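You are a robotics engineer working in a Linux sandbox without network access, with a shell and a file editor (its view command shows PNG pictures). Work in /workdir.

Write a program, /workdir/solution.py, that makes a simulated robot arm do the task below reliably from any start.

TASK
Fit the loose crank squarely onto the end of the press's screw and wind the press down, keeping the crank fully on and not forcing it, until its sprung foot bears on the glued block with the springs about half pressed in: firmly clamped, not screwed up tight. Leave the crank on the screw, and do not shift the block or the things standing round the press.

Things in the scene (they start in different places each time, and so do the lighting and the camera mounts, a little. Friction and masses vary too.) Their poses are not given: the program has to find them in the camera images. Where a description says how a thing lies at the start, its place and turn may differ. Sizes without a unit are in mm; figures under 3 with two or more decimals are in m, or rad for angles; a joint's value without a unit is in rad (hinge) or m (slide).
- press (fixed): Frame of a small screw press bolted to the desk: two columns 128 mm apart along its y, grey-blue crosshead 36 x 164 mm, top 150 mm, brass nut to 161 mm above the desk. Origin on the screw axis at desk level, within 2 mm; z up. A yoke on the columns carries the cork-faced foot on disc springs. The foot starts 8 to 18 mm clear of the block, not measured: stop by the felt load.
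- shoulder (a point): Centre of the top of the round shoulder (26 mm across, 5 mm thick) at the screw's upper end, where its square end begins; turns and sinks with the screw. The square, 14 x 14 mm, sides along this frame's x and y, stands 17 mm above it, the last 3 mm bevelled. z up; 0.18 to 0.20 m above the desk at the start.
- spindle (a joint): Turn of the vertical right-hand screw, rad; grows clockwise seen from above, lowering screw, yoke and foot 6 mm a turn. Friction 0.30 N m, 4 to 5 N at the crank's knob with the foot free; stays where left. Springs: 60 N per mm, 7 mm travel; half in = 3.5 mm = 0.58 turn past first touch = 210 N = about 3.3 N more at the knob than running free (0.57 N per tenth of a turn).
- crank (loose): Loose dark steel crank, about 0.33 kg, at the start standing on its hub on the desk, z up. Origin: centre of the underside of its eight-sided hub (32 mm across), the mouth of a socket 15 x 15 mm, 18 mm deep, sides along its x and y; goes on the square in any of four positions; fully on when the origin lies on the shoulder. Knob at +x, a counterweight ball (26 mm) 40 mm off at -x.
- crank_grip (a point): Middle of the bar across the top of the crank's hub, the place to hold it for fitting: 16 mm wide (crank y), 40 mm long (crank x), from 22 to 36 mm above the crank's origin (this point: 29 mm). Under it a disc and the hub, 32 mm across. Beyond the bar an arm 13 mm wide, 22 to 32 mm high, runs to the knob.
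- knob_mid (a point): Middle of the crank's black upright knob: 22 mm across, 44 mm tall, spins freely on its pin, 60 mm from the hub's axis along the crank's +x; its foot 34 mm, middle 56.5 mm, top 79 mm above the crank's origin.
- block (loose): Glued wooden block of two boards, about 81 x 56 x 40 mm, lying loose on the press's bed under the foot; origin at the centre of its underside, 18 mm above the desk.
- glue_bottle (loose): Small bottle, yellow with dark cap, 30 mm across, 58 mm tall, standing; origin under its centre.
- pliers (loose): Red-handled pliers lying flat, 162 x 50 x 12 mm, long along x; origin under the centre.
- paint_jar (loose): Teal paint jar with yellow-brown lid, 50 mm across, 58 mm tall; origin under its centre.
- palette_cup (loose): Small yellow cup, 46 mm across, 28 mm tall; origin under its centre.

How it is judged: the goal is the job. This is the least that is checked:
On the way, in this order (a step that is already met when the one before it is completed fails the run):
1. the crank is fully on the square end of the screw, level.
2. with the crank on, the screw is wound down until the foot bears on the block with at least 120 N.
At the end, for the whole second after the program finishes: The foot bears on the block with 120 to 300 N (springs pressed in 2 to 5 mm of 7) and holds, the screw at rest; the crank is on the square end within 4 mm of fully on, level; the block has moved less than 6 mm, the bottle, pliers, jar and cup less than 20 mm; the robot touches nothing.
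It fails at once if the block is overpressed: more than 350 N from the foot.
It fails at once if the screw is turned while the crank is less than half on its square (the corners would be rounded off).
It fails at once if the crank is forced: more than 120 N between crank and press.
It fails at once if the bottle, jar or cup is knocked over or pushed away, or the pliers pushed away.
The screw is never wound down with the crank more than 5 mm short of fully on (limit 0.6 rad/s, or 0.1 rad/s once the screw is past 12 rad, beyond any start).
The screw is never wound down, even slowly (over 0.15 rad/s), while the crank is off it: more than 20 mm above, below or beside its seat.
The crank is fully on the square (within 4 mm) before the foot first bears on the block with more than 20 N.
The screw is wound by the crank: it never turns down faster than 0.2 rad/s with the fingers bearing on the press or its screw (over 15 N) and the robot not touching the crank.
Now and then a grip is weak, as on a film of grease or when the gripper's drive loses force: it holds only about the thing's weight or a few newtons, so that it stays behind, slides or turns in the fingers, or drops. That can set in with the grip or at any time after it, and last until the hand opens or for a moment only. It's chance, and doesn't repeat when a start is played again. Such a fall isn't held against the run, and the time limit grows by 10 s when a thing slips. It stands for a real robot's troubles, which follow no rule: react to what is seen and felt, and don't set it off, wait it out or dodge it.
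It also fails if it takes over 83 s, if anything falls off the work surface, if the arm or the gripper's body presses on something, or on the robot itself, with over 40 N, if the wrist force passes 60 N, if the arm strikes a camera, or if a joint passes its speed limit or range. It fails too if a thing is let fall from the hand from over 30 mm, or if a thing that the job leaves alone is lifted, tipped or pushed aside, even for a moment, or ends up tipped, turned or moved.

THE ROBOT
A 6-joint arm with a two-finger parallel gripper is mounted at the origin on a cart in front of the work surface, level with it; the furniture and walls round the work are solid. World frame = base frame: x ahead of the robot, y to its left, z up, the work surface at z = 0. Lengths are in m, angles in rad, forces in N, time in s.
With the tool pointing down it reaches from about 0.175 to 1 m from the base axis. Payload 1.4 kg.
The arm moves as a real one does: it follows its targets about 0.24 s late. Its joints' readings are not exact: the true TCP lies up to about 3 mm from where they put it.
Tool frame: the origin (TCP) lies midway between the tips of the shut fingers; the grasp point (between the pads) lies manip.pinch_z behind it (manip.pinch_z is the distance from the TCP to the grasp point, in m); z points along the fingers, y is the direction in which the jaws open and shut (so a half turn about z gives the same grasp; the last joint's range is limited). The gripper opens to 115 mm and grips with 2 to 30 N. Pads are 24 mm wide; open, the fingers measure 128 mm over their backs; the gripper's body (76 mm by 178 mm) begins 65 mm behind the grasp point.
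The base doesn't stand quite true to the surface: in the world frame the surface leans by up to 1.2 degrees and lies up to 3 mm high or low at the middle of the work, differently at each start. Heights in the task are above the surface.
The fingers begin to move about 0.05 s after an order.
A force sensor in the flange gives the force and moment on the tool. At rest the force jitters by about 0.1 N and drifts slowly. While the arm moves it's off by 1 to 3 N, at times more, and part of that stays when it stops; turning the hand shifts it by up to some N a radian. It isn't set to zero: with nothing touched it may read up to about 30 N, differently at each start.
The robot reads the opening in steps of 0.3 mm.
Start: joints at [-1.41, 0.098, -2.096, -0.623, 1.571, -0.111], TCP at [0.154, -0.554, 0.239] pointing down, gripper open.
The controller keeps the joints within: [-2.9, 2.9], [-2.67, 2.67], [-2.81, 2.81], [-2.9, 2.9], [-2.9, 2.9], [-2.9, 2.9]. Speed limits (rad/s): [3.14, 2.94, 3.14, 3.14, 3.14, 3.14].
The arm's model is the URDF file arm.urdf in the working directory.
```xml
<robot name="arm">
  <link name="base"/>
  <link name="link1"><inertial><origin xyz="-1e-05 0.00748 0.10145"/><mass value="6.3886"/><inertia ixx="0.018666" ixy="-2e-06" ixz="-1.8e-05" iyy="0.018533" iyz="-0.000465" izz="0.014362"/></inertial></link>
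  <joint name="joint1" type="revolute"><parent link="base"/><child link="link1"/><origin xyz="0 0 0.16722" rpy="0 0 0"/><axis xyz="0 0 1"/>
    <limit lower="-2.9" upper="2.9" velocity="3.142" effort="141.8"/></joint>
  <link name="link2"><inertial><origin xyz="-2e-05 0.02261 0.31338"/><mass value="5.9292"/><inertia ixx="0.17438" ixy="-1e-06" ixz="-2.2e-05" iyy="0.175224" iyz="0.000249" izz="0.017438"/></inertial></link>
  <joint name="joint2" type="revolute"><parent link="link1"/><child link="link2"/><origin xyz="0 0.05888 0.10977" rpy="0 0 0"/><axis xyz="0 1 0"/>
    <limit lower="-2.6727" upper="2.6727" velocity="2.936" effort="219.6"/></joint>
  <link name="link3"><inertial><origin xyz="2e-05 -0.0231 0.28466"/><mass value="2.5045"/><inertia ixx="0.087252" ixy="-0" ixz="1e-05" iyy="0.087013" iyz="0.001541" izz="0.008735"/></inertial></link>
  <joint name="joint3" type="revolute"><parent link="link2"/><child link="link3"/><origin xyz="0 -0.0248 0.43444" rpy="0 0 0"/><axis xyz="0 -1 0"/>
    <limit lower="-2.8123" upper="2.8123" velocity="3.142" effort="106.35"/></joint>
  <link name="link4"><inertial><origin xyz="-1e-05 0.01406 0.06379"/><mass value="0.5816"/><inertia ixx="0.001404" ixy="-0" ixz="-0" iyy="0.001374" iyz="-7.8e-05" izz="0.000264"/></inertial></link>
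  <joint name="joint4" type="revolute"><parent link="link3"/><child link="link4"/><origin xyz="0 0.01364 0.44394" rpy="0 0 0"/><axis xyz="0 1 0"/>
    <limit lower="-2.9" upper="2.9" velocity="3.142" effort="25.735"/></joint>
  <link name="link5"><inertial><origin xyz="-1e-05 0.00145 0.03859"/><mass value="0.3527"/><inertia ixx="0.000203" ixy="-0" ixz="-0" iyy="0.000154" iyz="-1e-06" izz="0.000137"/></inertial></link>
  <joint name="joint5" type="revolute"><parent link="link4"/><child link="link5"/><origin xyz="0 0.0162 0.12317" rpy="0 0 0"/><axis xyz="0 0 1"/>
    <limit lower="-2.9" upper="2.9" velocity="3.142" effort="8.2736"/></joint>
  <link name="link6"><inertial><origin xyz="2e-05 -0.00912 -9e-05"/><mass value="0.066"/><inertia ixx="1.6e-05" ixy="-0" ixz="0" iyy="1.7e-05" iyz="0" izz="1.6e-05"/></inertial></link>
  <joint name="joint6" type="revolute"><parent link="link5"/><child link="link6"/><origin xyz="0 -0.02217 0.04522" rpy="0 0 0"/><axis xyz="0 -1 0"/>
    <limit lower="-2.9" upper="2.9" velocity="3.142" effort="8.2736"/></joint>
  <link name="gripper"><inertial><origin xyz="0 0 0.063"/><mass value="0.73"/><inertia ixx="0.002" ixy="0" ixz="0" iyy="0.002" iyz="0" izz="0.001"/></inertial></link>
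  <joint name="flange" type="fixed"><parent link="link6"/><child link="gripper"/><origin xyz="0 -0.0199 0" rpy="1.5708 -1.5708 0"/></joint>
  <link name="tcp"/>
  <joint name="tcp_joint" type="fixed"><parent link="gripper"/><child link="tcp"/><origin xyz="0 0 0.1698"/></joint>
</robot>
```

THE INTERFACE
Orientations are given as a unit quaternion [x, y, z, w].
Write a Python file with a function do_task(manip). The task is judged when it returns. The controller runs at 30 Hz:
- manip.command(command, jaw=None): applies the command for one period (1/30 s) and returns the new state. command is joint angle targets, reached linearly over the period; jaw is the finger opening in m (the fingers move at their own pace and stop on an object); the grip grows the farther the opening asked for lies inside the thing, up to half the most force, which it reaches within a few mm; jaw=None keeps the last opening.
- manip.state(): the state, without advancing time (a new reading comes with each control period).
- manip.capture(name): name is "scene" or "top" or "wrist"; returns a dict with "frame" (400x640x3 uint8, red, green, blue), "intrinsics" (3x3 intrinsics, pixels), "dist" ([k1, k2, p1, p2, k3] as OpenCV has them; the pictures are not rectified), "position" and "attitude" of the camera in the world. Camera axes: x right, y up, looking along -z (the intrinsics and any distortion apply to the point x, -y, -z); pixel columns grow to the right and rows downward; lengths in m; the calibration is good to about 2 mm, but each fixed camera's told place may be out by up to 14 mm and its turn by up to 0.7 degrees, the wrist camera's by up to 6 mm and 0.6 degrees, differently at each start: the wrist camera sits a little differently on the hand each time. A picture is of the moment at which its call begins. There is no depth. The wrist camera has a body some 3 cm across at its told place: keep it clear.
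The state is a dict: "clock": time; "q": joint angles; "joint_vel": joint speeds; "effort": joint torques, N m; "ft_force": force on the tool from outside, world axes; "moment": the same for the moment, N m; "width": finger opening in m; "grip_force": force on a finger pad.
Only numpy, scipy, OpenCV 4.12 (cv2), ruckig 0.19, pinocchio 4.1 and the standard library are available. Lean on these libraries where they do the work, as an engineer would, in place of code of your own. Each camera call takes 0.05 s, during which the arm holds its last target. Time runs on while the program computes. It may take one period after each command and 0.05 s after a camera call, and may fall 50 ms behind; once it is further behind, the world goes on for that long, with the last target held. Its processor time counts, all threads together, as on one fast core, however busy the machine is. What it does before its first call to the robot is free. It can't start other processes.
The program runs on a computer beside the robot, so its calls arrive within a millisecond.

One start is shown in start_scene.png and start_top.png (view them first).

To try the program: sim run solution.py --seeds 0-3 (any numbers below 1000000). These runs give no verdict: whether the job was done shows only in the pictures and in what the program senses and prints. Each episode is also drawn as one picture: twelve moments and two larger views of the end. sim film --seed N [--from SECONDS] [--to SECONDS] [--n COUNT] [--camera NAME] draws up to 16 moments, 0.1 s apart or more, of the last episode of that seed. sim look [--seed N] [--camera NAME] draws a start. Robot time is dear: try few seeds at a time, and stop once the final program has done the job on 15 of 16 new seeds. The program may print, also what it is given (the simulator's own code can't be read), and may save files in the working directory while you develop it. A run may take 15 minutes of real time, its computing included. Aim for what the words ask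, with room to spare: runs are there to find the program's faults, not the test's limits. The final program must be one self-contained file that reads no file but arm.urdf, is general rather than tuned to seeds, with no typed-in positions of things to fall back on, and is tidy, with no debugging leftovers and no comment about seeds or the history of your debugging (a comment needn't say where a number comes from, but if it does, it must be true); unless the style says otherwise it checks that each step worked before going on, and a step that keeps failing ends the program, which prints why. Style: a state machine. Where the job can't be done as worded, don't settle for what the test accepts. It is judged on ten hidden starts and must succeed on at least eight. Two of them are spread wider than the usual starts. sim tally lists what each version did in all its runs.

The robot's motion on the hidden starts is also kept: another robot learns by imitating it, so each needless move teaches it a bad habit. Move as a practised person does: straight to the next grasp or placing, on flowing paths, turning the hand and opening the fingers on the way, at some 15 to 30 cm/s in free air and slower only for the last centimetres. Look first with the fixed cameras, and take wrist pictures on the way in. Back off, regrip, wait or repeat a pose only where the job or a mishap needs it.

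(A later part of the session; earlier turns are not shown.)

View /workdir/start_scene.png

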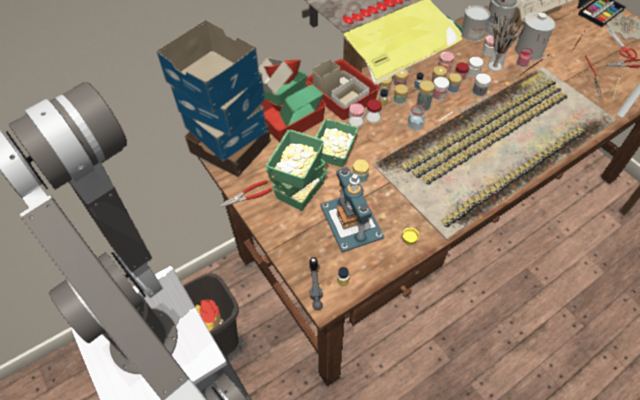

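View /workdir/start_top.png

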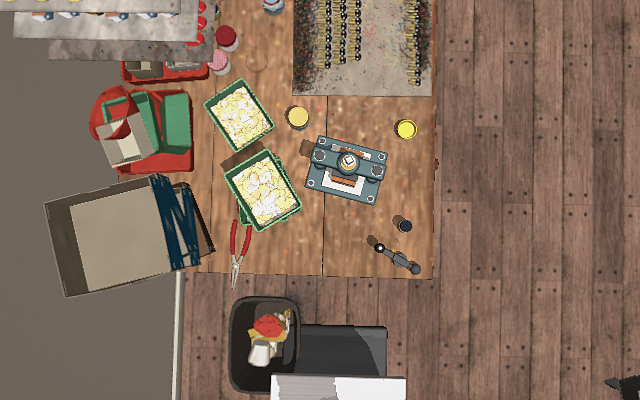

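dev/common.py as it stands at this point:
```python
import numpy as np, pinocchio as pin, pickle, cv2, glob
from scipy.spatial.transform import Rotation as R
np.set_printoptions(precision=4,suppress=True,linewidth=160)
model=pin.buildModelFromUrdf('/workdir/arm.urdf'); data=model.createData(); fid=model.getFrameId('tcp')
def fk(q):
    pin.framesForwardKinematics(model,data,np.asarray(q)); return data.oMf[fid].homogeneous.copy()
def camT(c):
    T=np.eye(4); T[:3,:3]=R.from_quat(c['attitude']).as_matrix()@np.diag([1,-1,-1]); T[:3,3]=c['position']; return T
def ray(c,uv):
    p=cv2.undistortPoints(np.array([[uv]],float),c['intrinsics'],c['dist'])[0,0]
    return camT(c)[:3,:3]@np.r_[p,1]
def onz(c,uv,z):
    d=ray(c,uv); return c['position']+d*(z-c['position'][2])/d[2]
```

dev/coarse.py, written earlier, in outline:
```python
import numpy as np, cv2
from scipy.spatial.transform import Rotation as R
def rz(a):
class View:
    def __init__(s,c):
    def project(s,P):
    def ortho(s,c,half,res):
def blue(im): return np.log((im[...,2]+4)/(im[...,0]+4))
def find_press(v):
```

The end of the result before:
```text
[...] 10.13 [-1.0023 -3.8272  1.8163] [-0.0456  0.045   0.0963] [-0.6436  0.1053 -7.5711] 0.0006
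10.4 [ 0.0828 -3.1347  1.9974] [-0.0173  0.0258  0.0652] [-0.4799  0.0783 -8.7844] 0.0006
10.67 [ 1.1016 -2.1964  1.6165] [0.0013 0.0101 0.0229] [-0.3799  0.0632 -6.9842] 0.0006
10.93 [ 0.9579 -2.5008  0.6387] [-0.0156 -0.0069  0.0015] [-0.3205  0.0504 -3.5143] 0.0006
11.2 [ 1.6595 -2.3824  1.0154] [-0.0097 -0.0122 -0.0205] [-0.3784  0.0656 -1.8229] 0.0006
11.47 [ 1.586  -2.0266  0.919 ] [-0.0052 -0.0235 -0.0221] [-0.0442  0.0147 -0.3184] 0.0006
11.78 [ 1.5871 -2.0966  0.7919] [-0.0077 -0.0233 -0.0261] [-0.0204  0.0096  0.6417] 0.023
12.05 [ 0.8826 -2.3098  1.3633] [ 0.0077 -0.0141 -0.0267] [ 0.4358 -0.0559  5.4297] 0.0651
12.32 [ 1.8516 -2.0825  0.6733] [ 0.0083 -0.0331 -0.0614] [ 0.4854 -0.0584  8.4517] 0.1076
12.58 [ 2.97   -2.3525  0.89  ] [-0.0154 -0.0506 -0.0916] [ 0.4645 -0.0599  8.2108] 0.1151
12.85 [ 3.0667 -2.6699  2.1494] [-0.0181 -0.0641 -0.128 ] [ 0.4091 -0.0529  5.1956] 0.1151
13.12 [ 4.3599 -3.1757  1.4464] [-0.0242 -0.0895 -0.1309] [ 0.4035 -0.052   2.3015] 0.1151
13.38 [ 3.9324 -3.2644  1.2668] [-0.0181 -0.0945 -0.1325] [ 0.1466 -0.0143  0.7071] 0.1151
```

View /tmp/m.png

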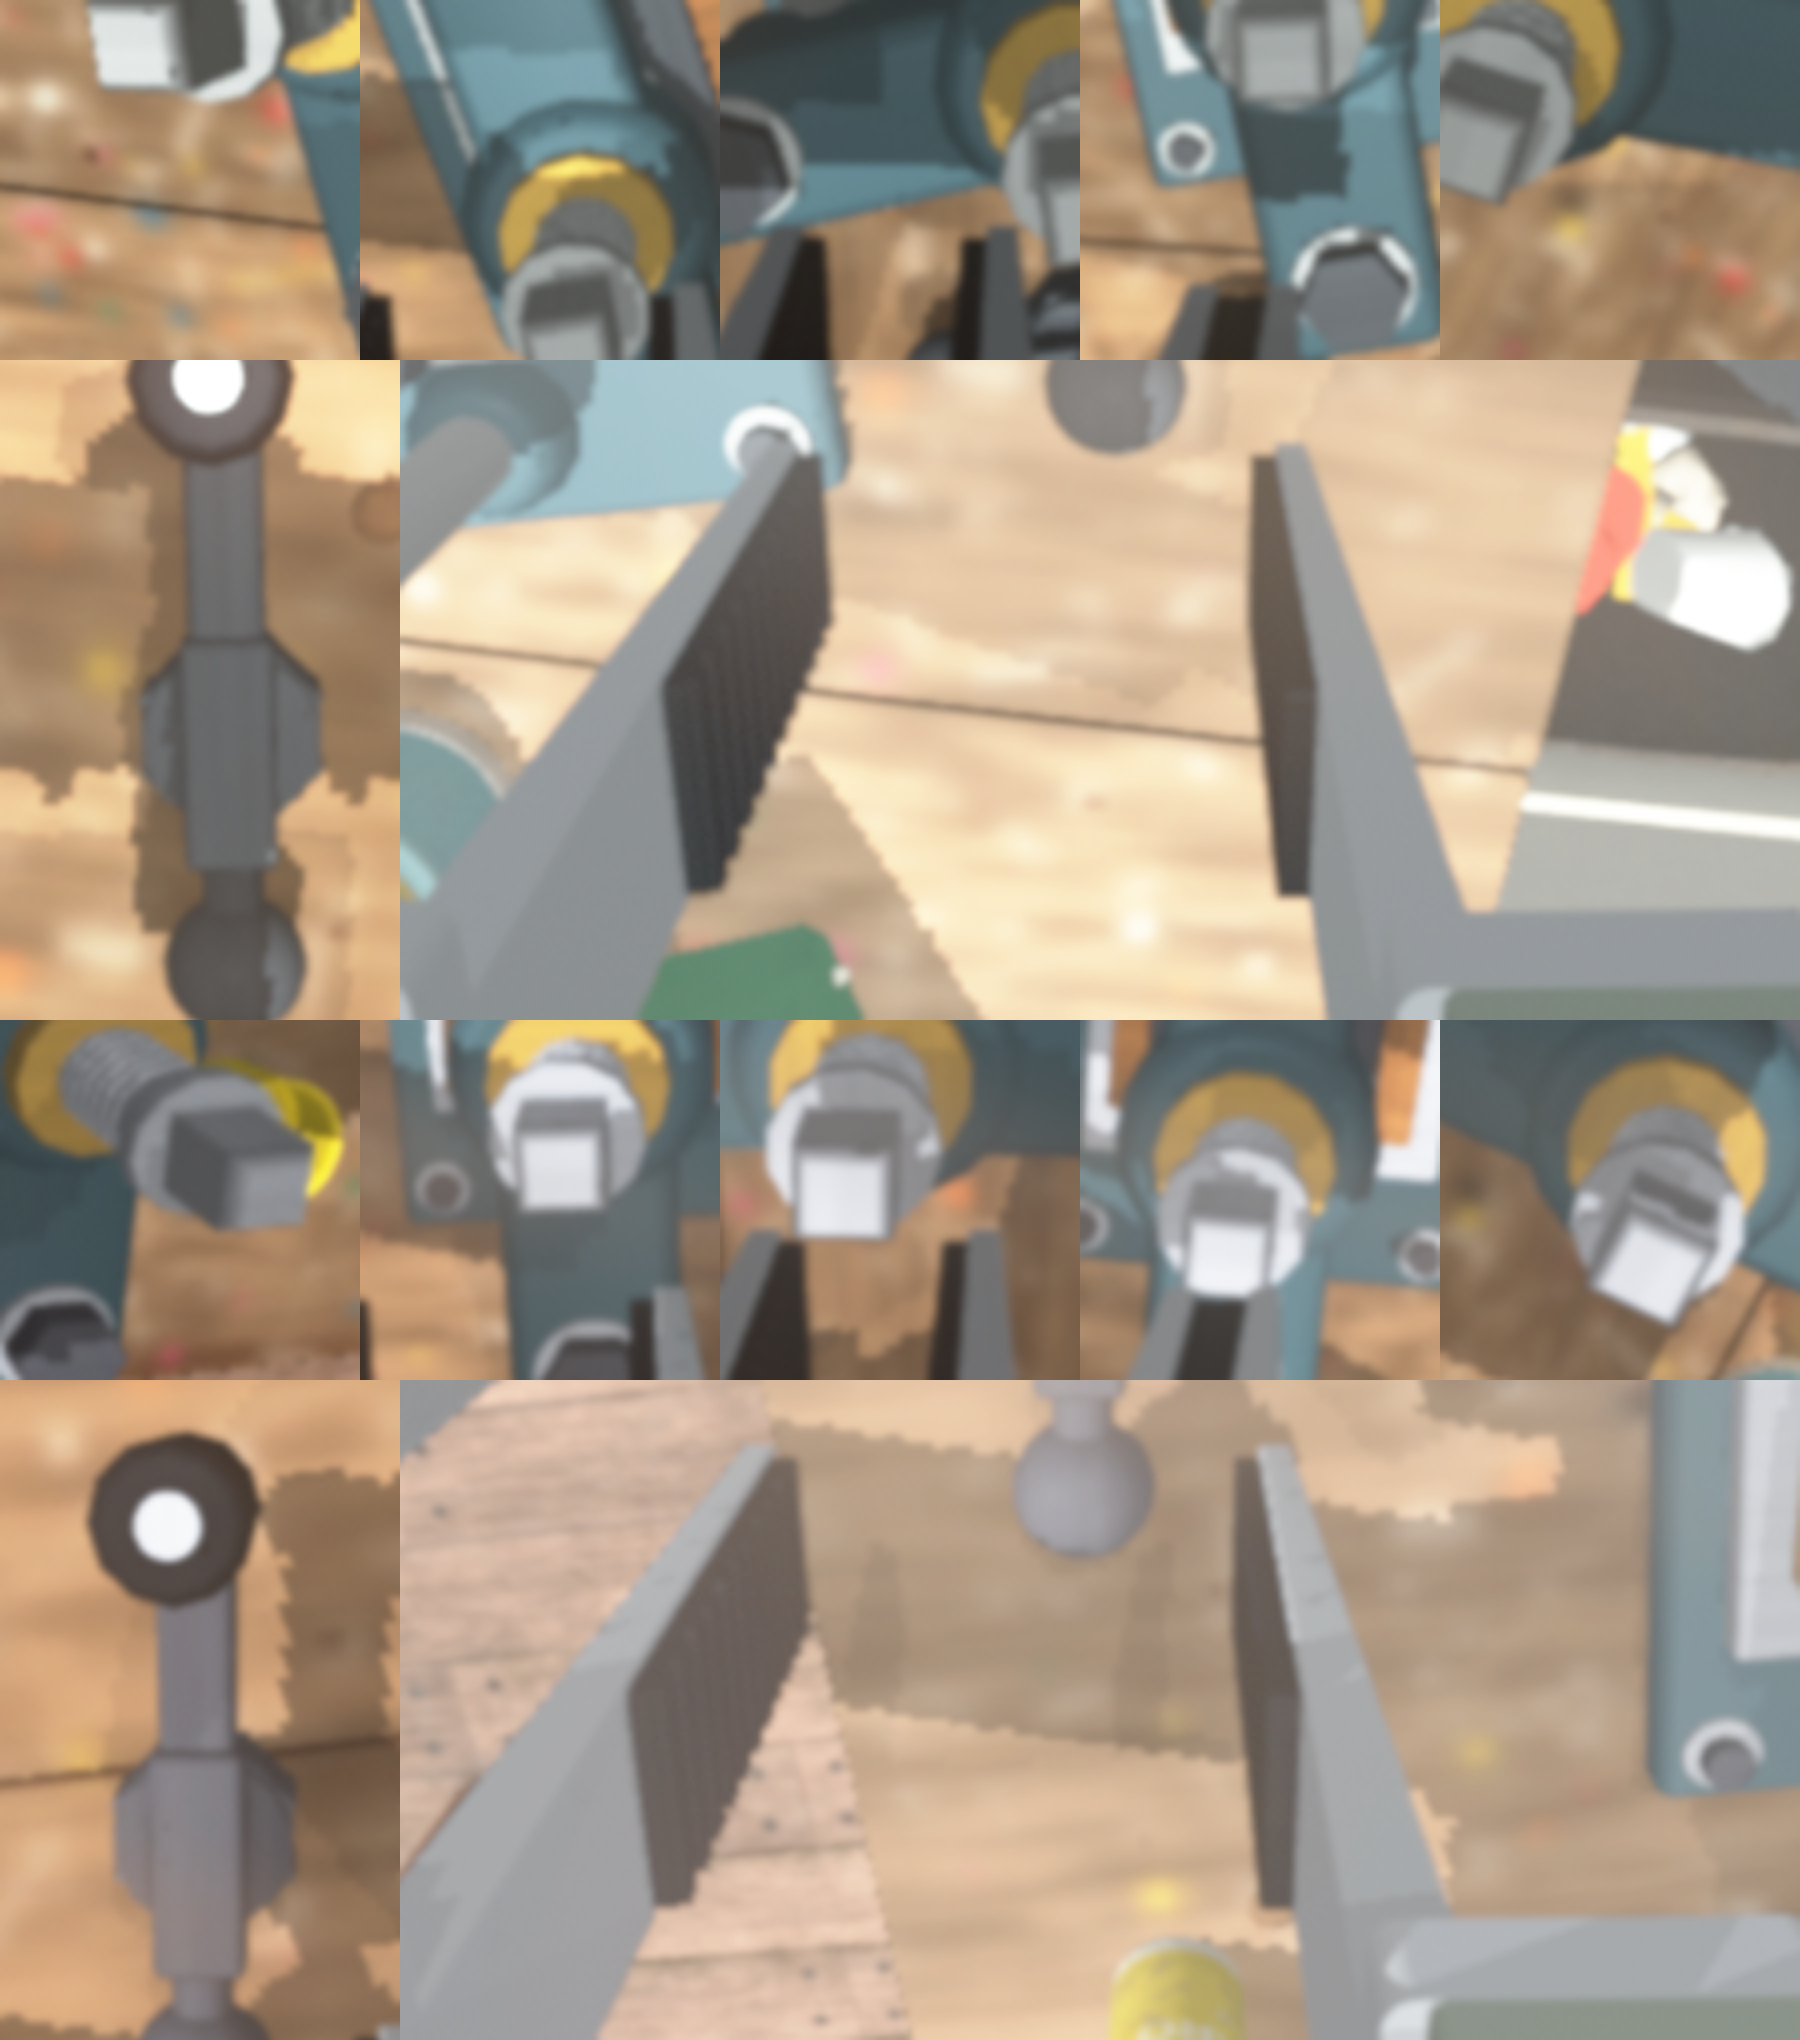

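```bash
cd /workdir/dev; cat > t2.py <<'E'
from common import *; from coarse import *
from scipy.optimize import least_squares
d=pickle.load(open('../data/p1_21801543.pkl','rb'))
for c in d['pics'][2:-1]:
    print((np.linalg.inv(fk(c['s']['q']))@camT(c))[:3,3])
L=d['log']; t=np.array([s['clock'] for s in L]); q=np.array([s['q'] for s in L]); u=np.array([s['cmd'] for s in L])
tt=np.arange(0,t[-1],.002)
for j in range(6):
    kt=np.c_[t-1/30,t-1e-6].ravel(); ku=np.c_[np.r_[u[0,j],u[:-1,j]],u[:,j]].ravel()
    from scipy.signal import lfilter
    def sim(p):
        x=np.interp(tt-p[0],kt,ku)-u[0,j]
        for tau in p[1:]:
            a=np.exp(-.002/tau); x=lfilter([1-a],[1,-a],x)
        return np.interp(t,tt,x)+u[0,j]-q[:,j]
    r=least_squares(sim,[.05,.1,.05],bounds=([0,.001,.001],[1,1,1])); print(j,r.x,np.std(r.fun)*1e3,np.abs(r.fun).max()*1e3, np.ptp(q[:,j]))
print(q[-4:]*1e3)
out=[]
for i,z in ((8,.15),(8,.018),(10,.15),(10,.018)):
    im,P=View(d['pics'][i]).ortho([.621,-.027,z],.11,.00025); out.append(im[...,::-1])
cv2.imwrite('/tmp/m.png',np.vstack([np.hstack(out[:2]),np.hstack(out[2:])]))
E
python t2.py
```

View /tmp/m.png

```text
[ 0.0791  0.0174 -0.1502]
[ 0.0791  0.0174 -0.1502]
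[ 0.0791  0.0174 -0.1502]
[ 0.0791  0.0174 -0.1502]
[ 0.0791  0.0174 -0.1502]
[ 0.0791  0.0174 -0.1502]
[ 0.0791  0.0174 -0.1502]
[ 0.0791  0.0174 -0.1502]
[ 0.0791  0.0174 -0.1502]
[ 0.0791  0.0174 -0.1502]
0 [0.0922 0.1221 0.0185] 0.28747931248835895 1.2581826791744632 1.3310286858344826
1 [0.0841 0.0729 0.0729] 1.7813458970850287 4.385751020007378 0.5887422587182143
2 [0.0973 0.1138 0.0204] 1.2539571056243342 3.005334604018195 0.5222663524482414
3 [0.0507 0.1238 0.0585] 1.0071432156727673 3.750708224920407 0.5230429349056036
4 [0.05 0.1  0.05] 0.00955859009221884 0.04609031874491798 6.128917299230707e-05
5 [0.0393 0.1134 0.0791] 0.13317075359754446 0.6903740640222811 4.199020361455184
[[ -146.4527   201.161  -1982.7151  -613.5009  1570.8017  2551.1931]
 [ -146.4607   201.2815 -1982.7602  -613.571   1570.796   2551.7871]
 [ -146.4513   201.3758 -1982.8091  -613.6392  1570.796   2552.2406]
 [ -146.4677   201.442  -1982.8266  -613.6861  1570.8065  2552.5691]]
[ WARN:0@0.954] global loadsave.cpp:1063 imwrite_ Unsupported depth image for selected encoder is fallbacked to CV_8U.
```

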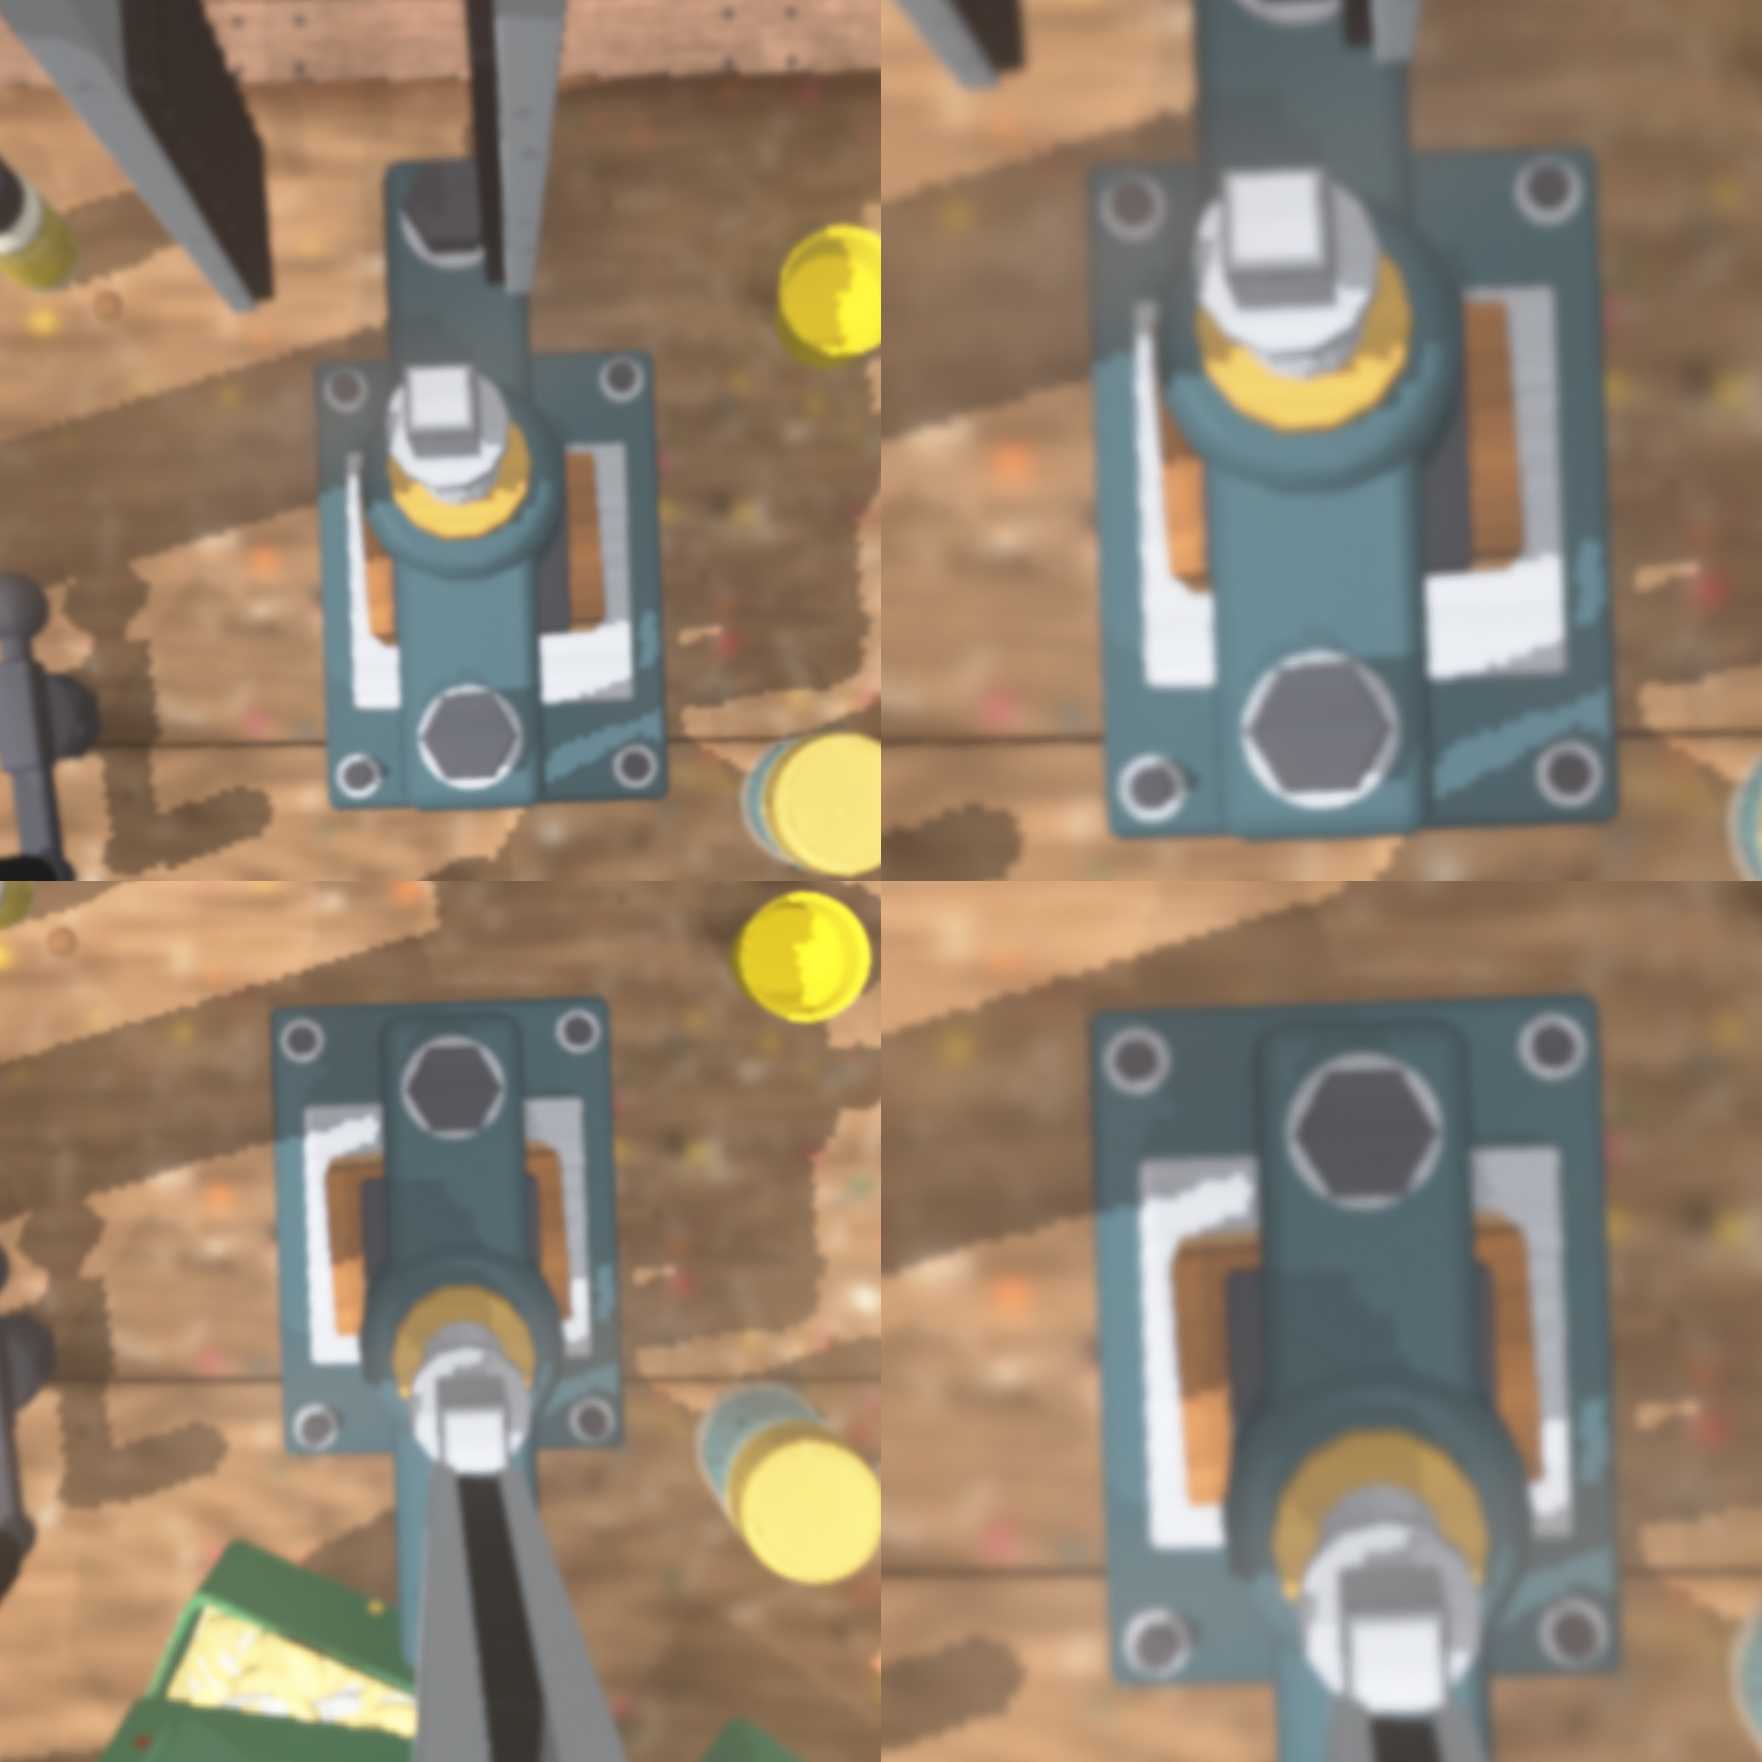

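```bash
cd /workdir/dev; cat > vis.py <<'E'
import numpy as np, cv2, pinocchio as pin
from collections import namedtuple
from scipy.spatial.transform import Rotation
MM=1e-3
FLIP=np.diag([1.,-1.,-1.])
def rz(a):
    c,s=np.cos(a),np.sin(a); return np.array([[c,-s,0],[s,c,0],[0,0,1.]])
Part=namedtuple('Part','points cue spacing')
def ring(r,zs,x=0,y=0,n=24,phase=0):
    a=phase+np.arange(n)*2*np.pi/n
    return MM*np.array([(x+r*np.cos(t),y+r*np.sin(t),z) for z in zs for t in a])
def box(xs,ys,zs): return MM*np.array([(x,y,z) for x in xs for y in ys for z in zs],float)
def slab(a,b,zs): return box((-a,a),(-b,b),zs)
def ball(r,x,z): return np.vstack([ring(r*np.cos(t),[z+r*np.sin(t)],x) for t in np.linspace(-1.4,1.4,13)])
# cue: weights of (brighter inside, bluer inside, any change of hue or brightness)
BRIGHT,DARK,BLUER,YELLOWER,ANY,NONE=(1,0,0),(-1,0,0),(0,1,0),(0,-1,0),(0,0,1),None
G=dict(bx=63,by=84,bz=17,wx=52,wy=73,wr=8,wz=19,cr=12.7,cz=152,nr=17.5,nz=161,boss=25,bossz=153,hx=18,hy=82,hz=148,hz0=128,
  top=5.7,sq=7,sr=13,pin=4.5,pinz=79,kr=11,kz=76,br=13,ballz=27,ballx=-40,barx=20,bary=8,barz=35,army=6.5,armz=31.5,hub=16,hubz=22,neck=5,
  pa=12,pb=12,pt=2.5,pL=35,pz=0,py=0)
def shapes(g=G):
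    g=namedtuple('g',g.keys())(**g)
    screw=[Part(slab(g.top,g.top,[17]),BRIGHT,2),Part(slab(g.sq,g.sq,[0,14]),DARK,2),Part(ring(g.sr,[0]),BRIGHT,2),
           Part(ring(13,[0,-5]),NONE,0),Part(ring(10,[-5,-30]),NONE,0)]
    press=[Part(ring(g.nr,[g.nz]),YELLOWER,3)]
    for y in(-64,64): press+=[Part(ring(11,[152,160],0,y,n=12),NONE,0),Part(ring(g.cr,[g.cz],0,y),BRIGHT,3)]
    press+=[Part(ring(g.boss,[122,g.bossz]),NONE,0),Part(slab(g.hx,g.hy,[g.hz0,g.hz]),BLUER,6)]
    press+=[Part(ring(13,[18,128],0,y,n=8),NONE,0) for y in(-64,64)]+[Part(slab(32,45,[18,90]),NONE,0)]
    for x in(-1,1):
        for y in(-1,1): press+=[Part(ring(g.wr,[g.wz],x*g.wx,y*g.wy),BRIGHT,5)]
    press+=[Part(slab(g.bx,g.by,[1,g.bz]),BLUER,8)]
    crank=[Part(ring(g.pin,[g.pinz],60),BRIGHT,1.5),Part(ring(g.kr,[36,g.kz],60),ANY,3),Part(ball(g.br,g.ballx,g.ballz),ANY,2.5),
           Part(slab(g.barx,g.bary,[22,g.barz]),ANY,3),Part(box((20,60),(-g.army,g.army),(22,g.armz)),ANY,3),
           Part(box((-30,-20),(-g.neck,g.neck),(22,32)),NONE,0),Part(ring(g.hub/np.cos(np.pi/8),[0,g.hubz],n=8,phase=np.pi/8),ANY,3)]
    def pads(w):
        return [Part(np.vstack([box((-a,a),(s*(w/2/MM+g.py),s*(w/2/MM+g.pt)),[z]) for a,z in((g.pa,g.pz),(g.pb,-g.pL))]),DARK,2) for s in(-1,1)]
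    return dict(screw=screw,press=press,crank=crank),pads
def finger_shapes(w):
    h=w/2/MM
    return [Part(np.vstack([box((-14,14),(s*(h-.5),s*(h+8)),[1]),box((-17,17),(s*(h-.5),s*(h+22)),[-55])]),NONE,0) for s in(-1,1)]+[Part(box((-30,22),(-95,95),(-50,-70)),NONE,0)]
class View:
    def __init__(s,c,tool=None,width=None):
        s.rgb=c['frame'].astype(np.float32); s.K=np.asarray(c['intrinsics'],float); s.dist=np.asarray(c['dist'],float)
        s.pose=pin.SE3(Rotation.from_quat(c['attitude']).as_matrix()@FLIP,np.asarray(c['position'],float))
        s.tool=tool; s.width=width
    def pixels(s,c):
        x=c[...,:2]/np.maximum(c[...,2:],.02); r2=np.minimum((x*x).sum(-1,keepdims=True),2)
        return x*(1+s.dist[0]*r2)*s.K[0,0]+s.K[:2,2]
    def sample(s,uv): return cv2.remap(s.rgb,uv.astype(np.float32),None,cv2.INTER_LINEAR)
def nudge(v): return pin.SE3(pin.exp3(v[3:]),v[:3])
def upright(v): return pin.SE3(pin.exp3(np.array([v[3],v[4],0]))@rz(v[5]),v[:3])
MOUNT,PRESS,HEIGHT,SQUARE,CRANK,SHAKE=slice(0,6),slice(6,12),12,13,slice(14,20),slice(20,26)
HAND=pin.SE3(FLIP,np.zeros(3))
def body_pose(x,body,held,tool):
    if body=='hand': return tool
    if body=='crank': return tool*HAND*upright(x[CRANK]) if held else upright(x[CRANK])
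    P=upright(x[PRESS])
    return P if body=='press' else P*pin.SE3(rz(x[SQUARE]-x[11]),np.array([0,0,x[HEIGHT]]))
def in_camera(x,body,held,v):
    cam=v.pose*nudge(x[MOUNT]) if v.tool is not None else v.pose
    if not(body=='hand' or body=='crank' and held): cam=cam*nudge(x[SHAKE])
    return cam.actInv(body_pose(x,body,held,v.tool))
def move(T,P): return P@T.rotation.T+T.translation
Edges=namedtuple('Edges','body points uv normal cue part')
def outline(x,held,v,bodies):
    """bodies: [(name, parts)] front to back"""
    hulls,rows=[],[]
    for b,(name,parts) in enumerate(bodies):
        T=in_camera(x,name,held,v)
        for k,part in enumerate(parts):
            c=move(T,part.points)
            if c[:,2].min()<.02: continue
            uv=v.pixels(c); i=cv2.convexHull(uv.astype(np.float32),returnPoints=False)[:,0]; j=np.roll(i,-1)
            d=uv[j]-uv[i]; ln=np.hypot(*d.T)+1e-9; n=np.c_[d[:,1],-d[:,0]]/ln[:,None]
            hulls.append((n,(n*uv[i]).sum(1),b))
            if part.cue is None: continue
            cum=np.r_[0,np.cumsum(ln)]; step=max(1.5,part.spacing*MM*v.K[0,0]/c[:,2].mean())
            s=np.arange(step/2,cum[-1],step); e=np.searchsorted(cum,s)-1; f=((s-cum[e])/ln[e])[:,None]
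            P=part.points[i[e]]*(1-f)+part.points[j[e]]*f
            rows.append(np.c_[P,v.pixels(move(T,P)),n[e],np.tile(np.r_[part.cue,b,len(hulls)-1],(len(s),1))])
    if not rows: rows=[np.zeros((0,12))]
    r=np.vstack(rows); uv=r[:,3:5]
    r=r[(uv>4).all(1)&(uv<np.array(v.rgb.shape[1::-1])-5).all(1)]
    starts=np.cumsum([0]+[len(h[0]) for h in hulls[:-1]])
    dist=np.maximum.reduceat(r[:,3:5]@np.vstack([h[0] for h in hulls]).T-np.concatenate([h[1] for h in hulls]),starts,axis=1)
    order=np.arange(len(hulls)); owner=np.array([h[2] for h in hulls]); same=owner==r[:,10:11]
    hidden=(order<r[:,11:])&(dist<np.where(same,1.,3.))
    hidden|=same&(r[:,9:10]>0)&(order>r[:,11:])&(dist<1.5)
    r=r[~hidden.any(1)]
    return Edges(np.array([n for n,_ in bodies])[r[:,10].astype(int)],r[:,:3],r[:,3:5],r[:,5:7],r[:,7:10],r[:,11].astype(int))
def contrast(inner,outer,level,cue):
    light=(inner.sum(-1)-outer.sum(-1))/level.sum(-1)
    hue=(inner[...,2]*outer[...,0]-inner[...,0]*outer[...,2])/(level[...,0]*level[...,2])
    return np.maximum(cue[:,0:1]*light+cue[:,1:2]*hue+cue[:,2:3]*np.hypot(hue,.3*light),0)
def measure(v,e,reach):
    s=np.arange(-reach-1.5,reach+1.6,.5)
    prof=v.sample(e.uv[:,None]+s[:,None]*e.normal[:,None])
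    c=contrast(prof[:,:-4],prof[:,4:],prof.mean(1,keepdims=True)+10,e.cue); s=s[2:-2]
    a,b,d=c[:,:-2],c[:,1:-1],c[:,2:]; s=s[1:-1]
    sc=np.where((b>=a)&(b>d),b*np.exp(-.5*(s/reach)**2),0); k=sc.argmax(1); i=np.arange(len(k))
    off=s[k]+.25*(a[i,k]-d[i,k])/np.minimum(a[i,k]-2*b[i,k]+d[i,k],-1e-6)
    return off,sc[i,k]
def predict(x,held,v,e):
    uv=np.empty_like(e.uv)
    for b in set(e.body):
        m=e.body==b; uv[m]=v.pixels(move(in_camera(x,b,held,v),e.points[m]))
    return uv
def draw(v,e,off=None,ok=None,z=3):
    im=cv2.resize(v.rgb[...,::-1].astype(np.uint8),None,fx=z,fy=z,interpolation=cv2.INTER_CUBIC)
    for i,u in enumerate(e.uv):
        cv2.circle(im,tuple(((u+.5)*z-.5).round().astype(int)),1,(0,0,255) if ok is not None and not ok[i] else (0,255,0),-1)
    return im
E
cat > t3.py <<'E'
from common import *; from vis import *
d=pickle.load(open('../data/p1_21801543.pkl','rb'))
S,pads=shapes(); x=np.zeros(26); x[PRESS]=[.6255,-.0155,0,0,0,-.025]; x[HEIGHT]=.19; x[SQUARE]=0; x[CRANK]=[.457,.036,0,0,0,1.44]
out=[]
for i in (2,7,8,11):
    c=d['pics'][i]; v=View(c,pin.SE3(fk(c['s']['q'])),c['s']['width'])
    e=outline(x,False,v,[('hand',pads(v.width)+finger_shapes(v.width)),('screw',S['screw']),('crank',S['crank']),('press',S['press'])])
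    out.append(draw(v,e,z=2)[:,160:1120])
cv2.imwrite('/tmp/m.png',np.vstack([np.hstack(out[:2]),np.hstack(out[2:])]))
E
python t3.py
```

View /tmp/m.png

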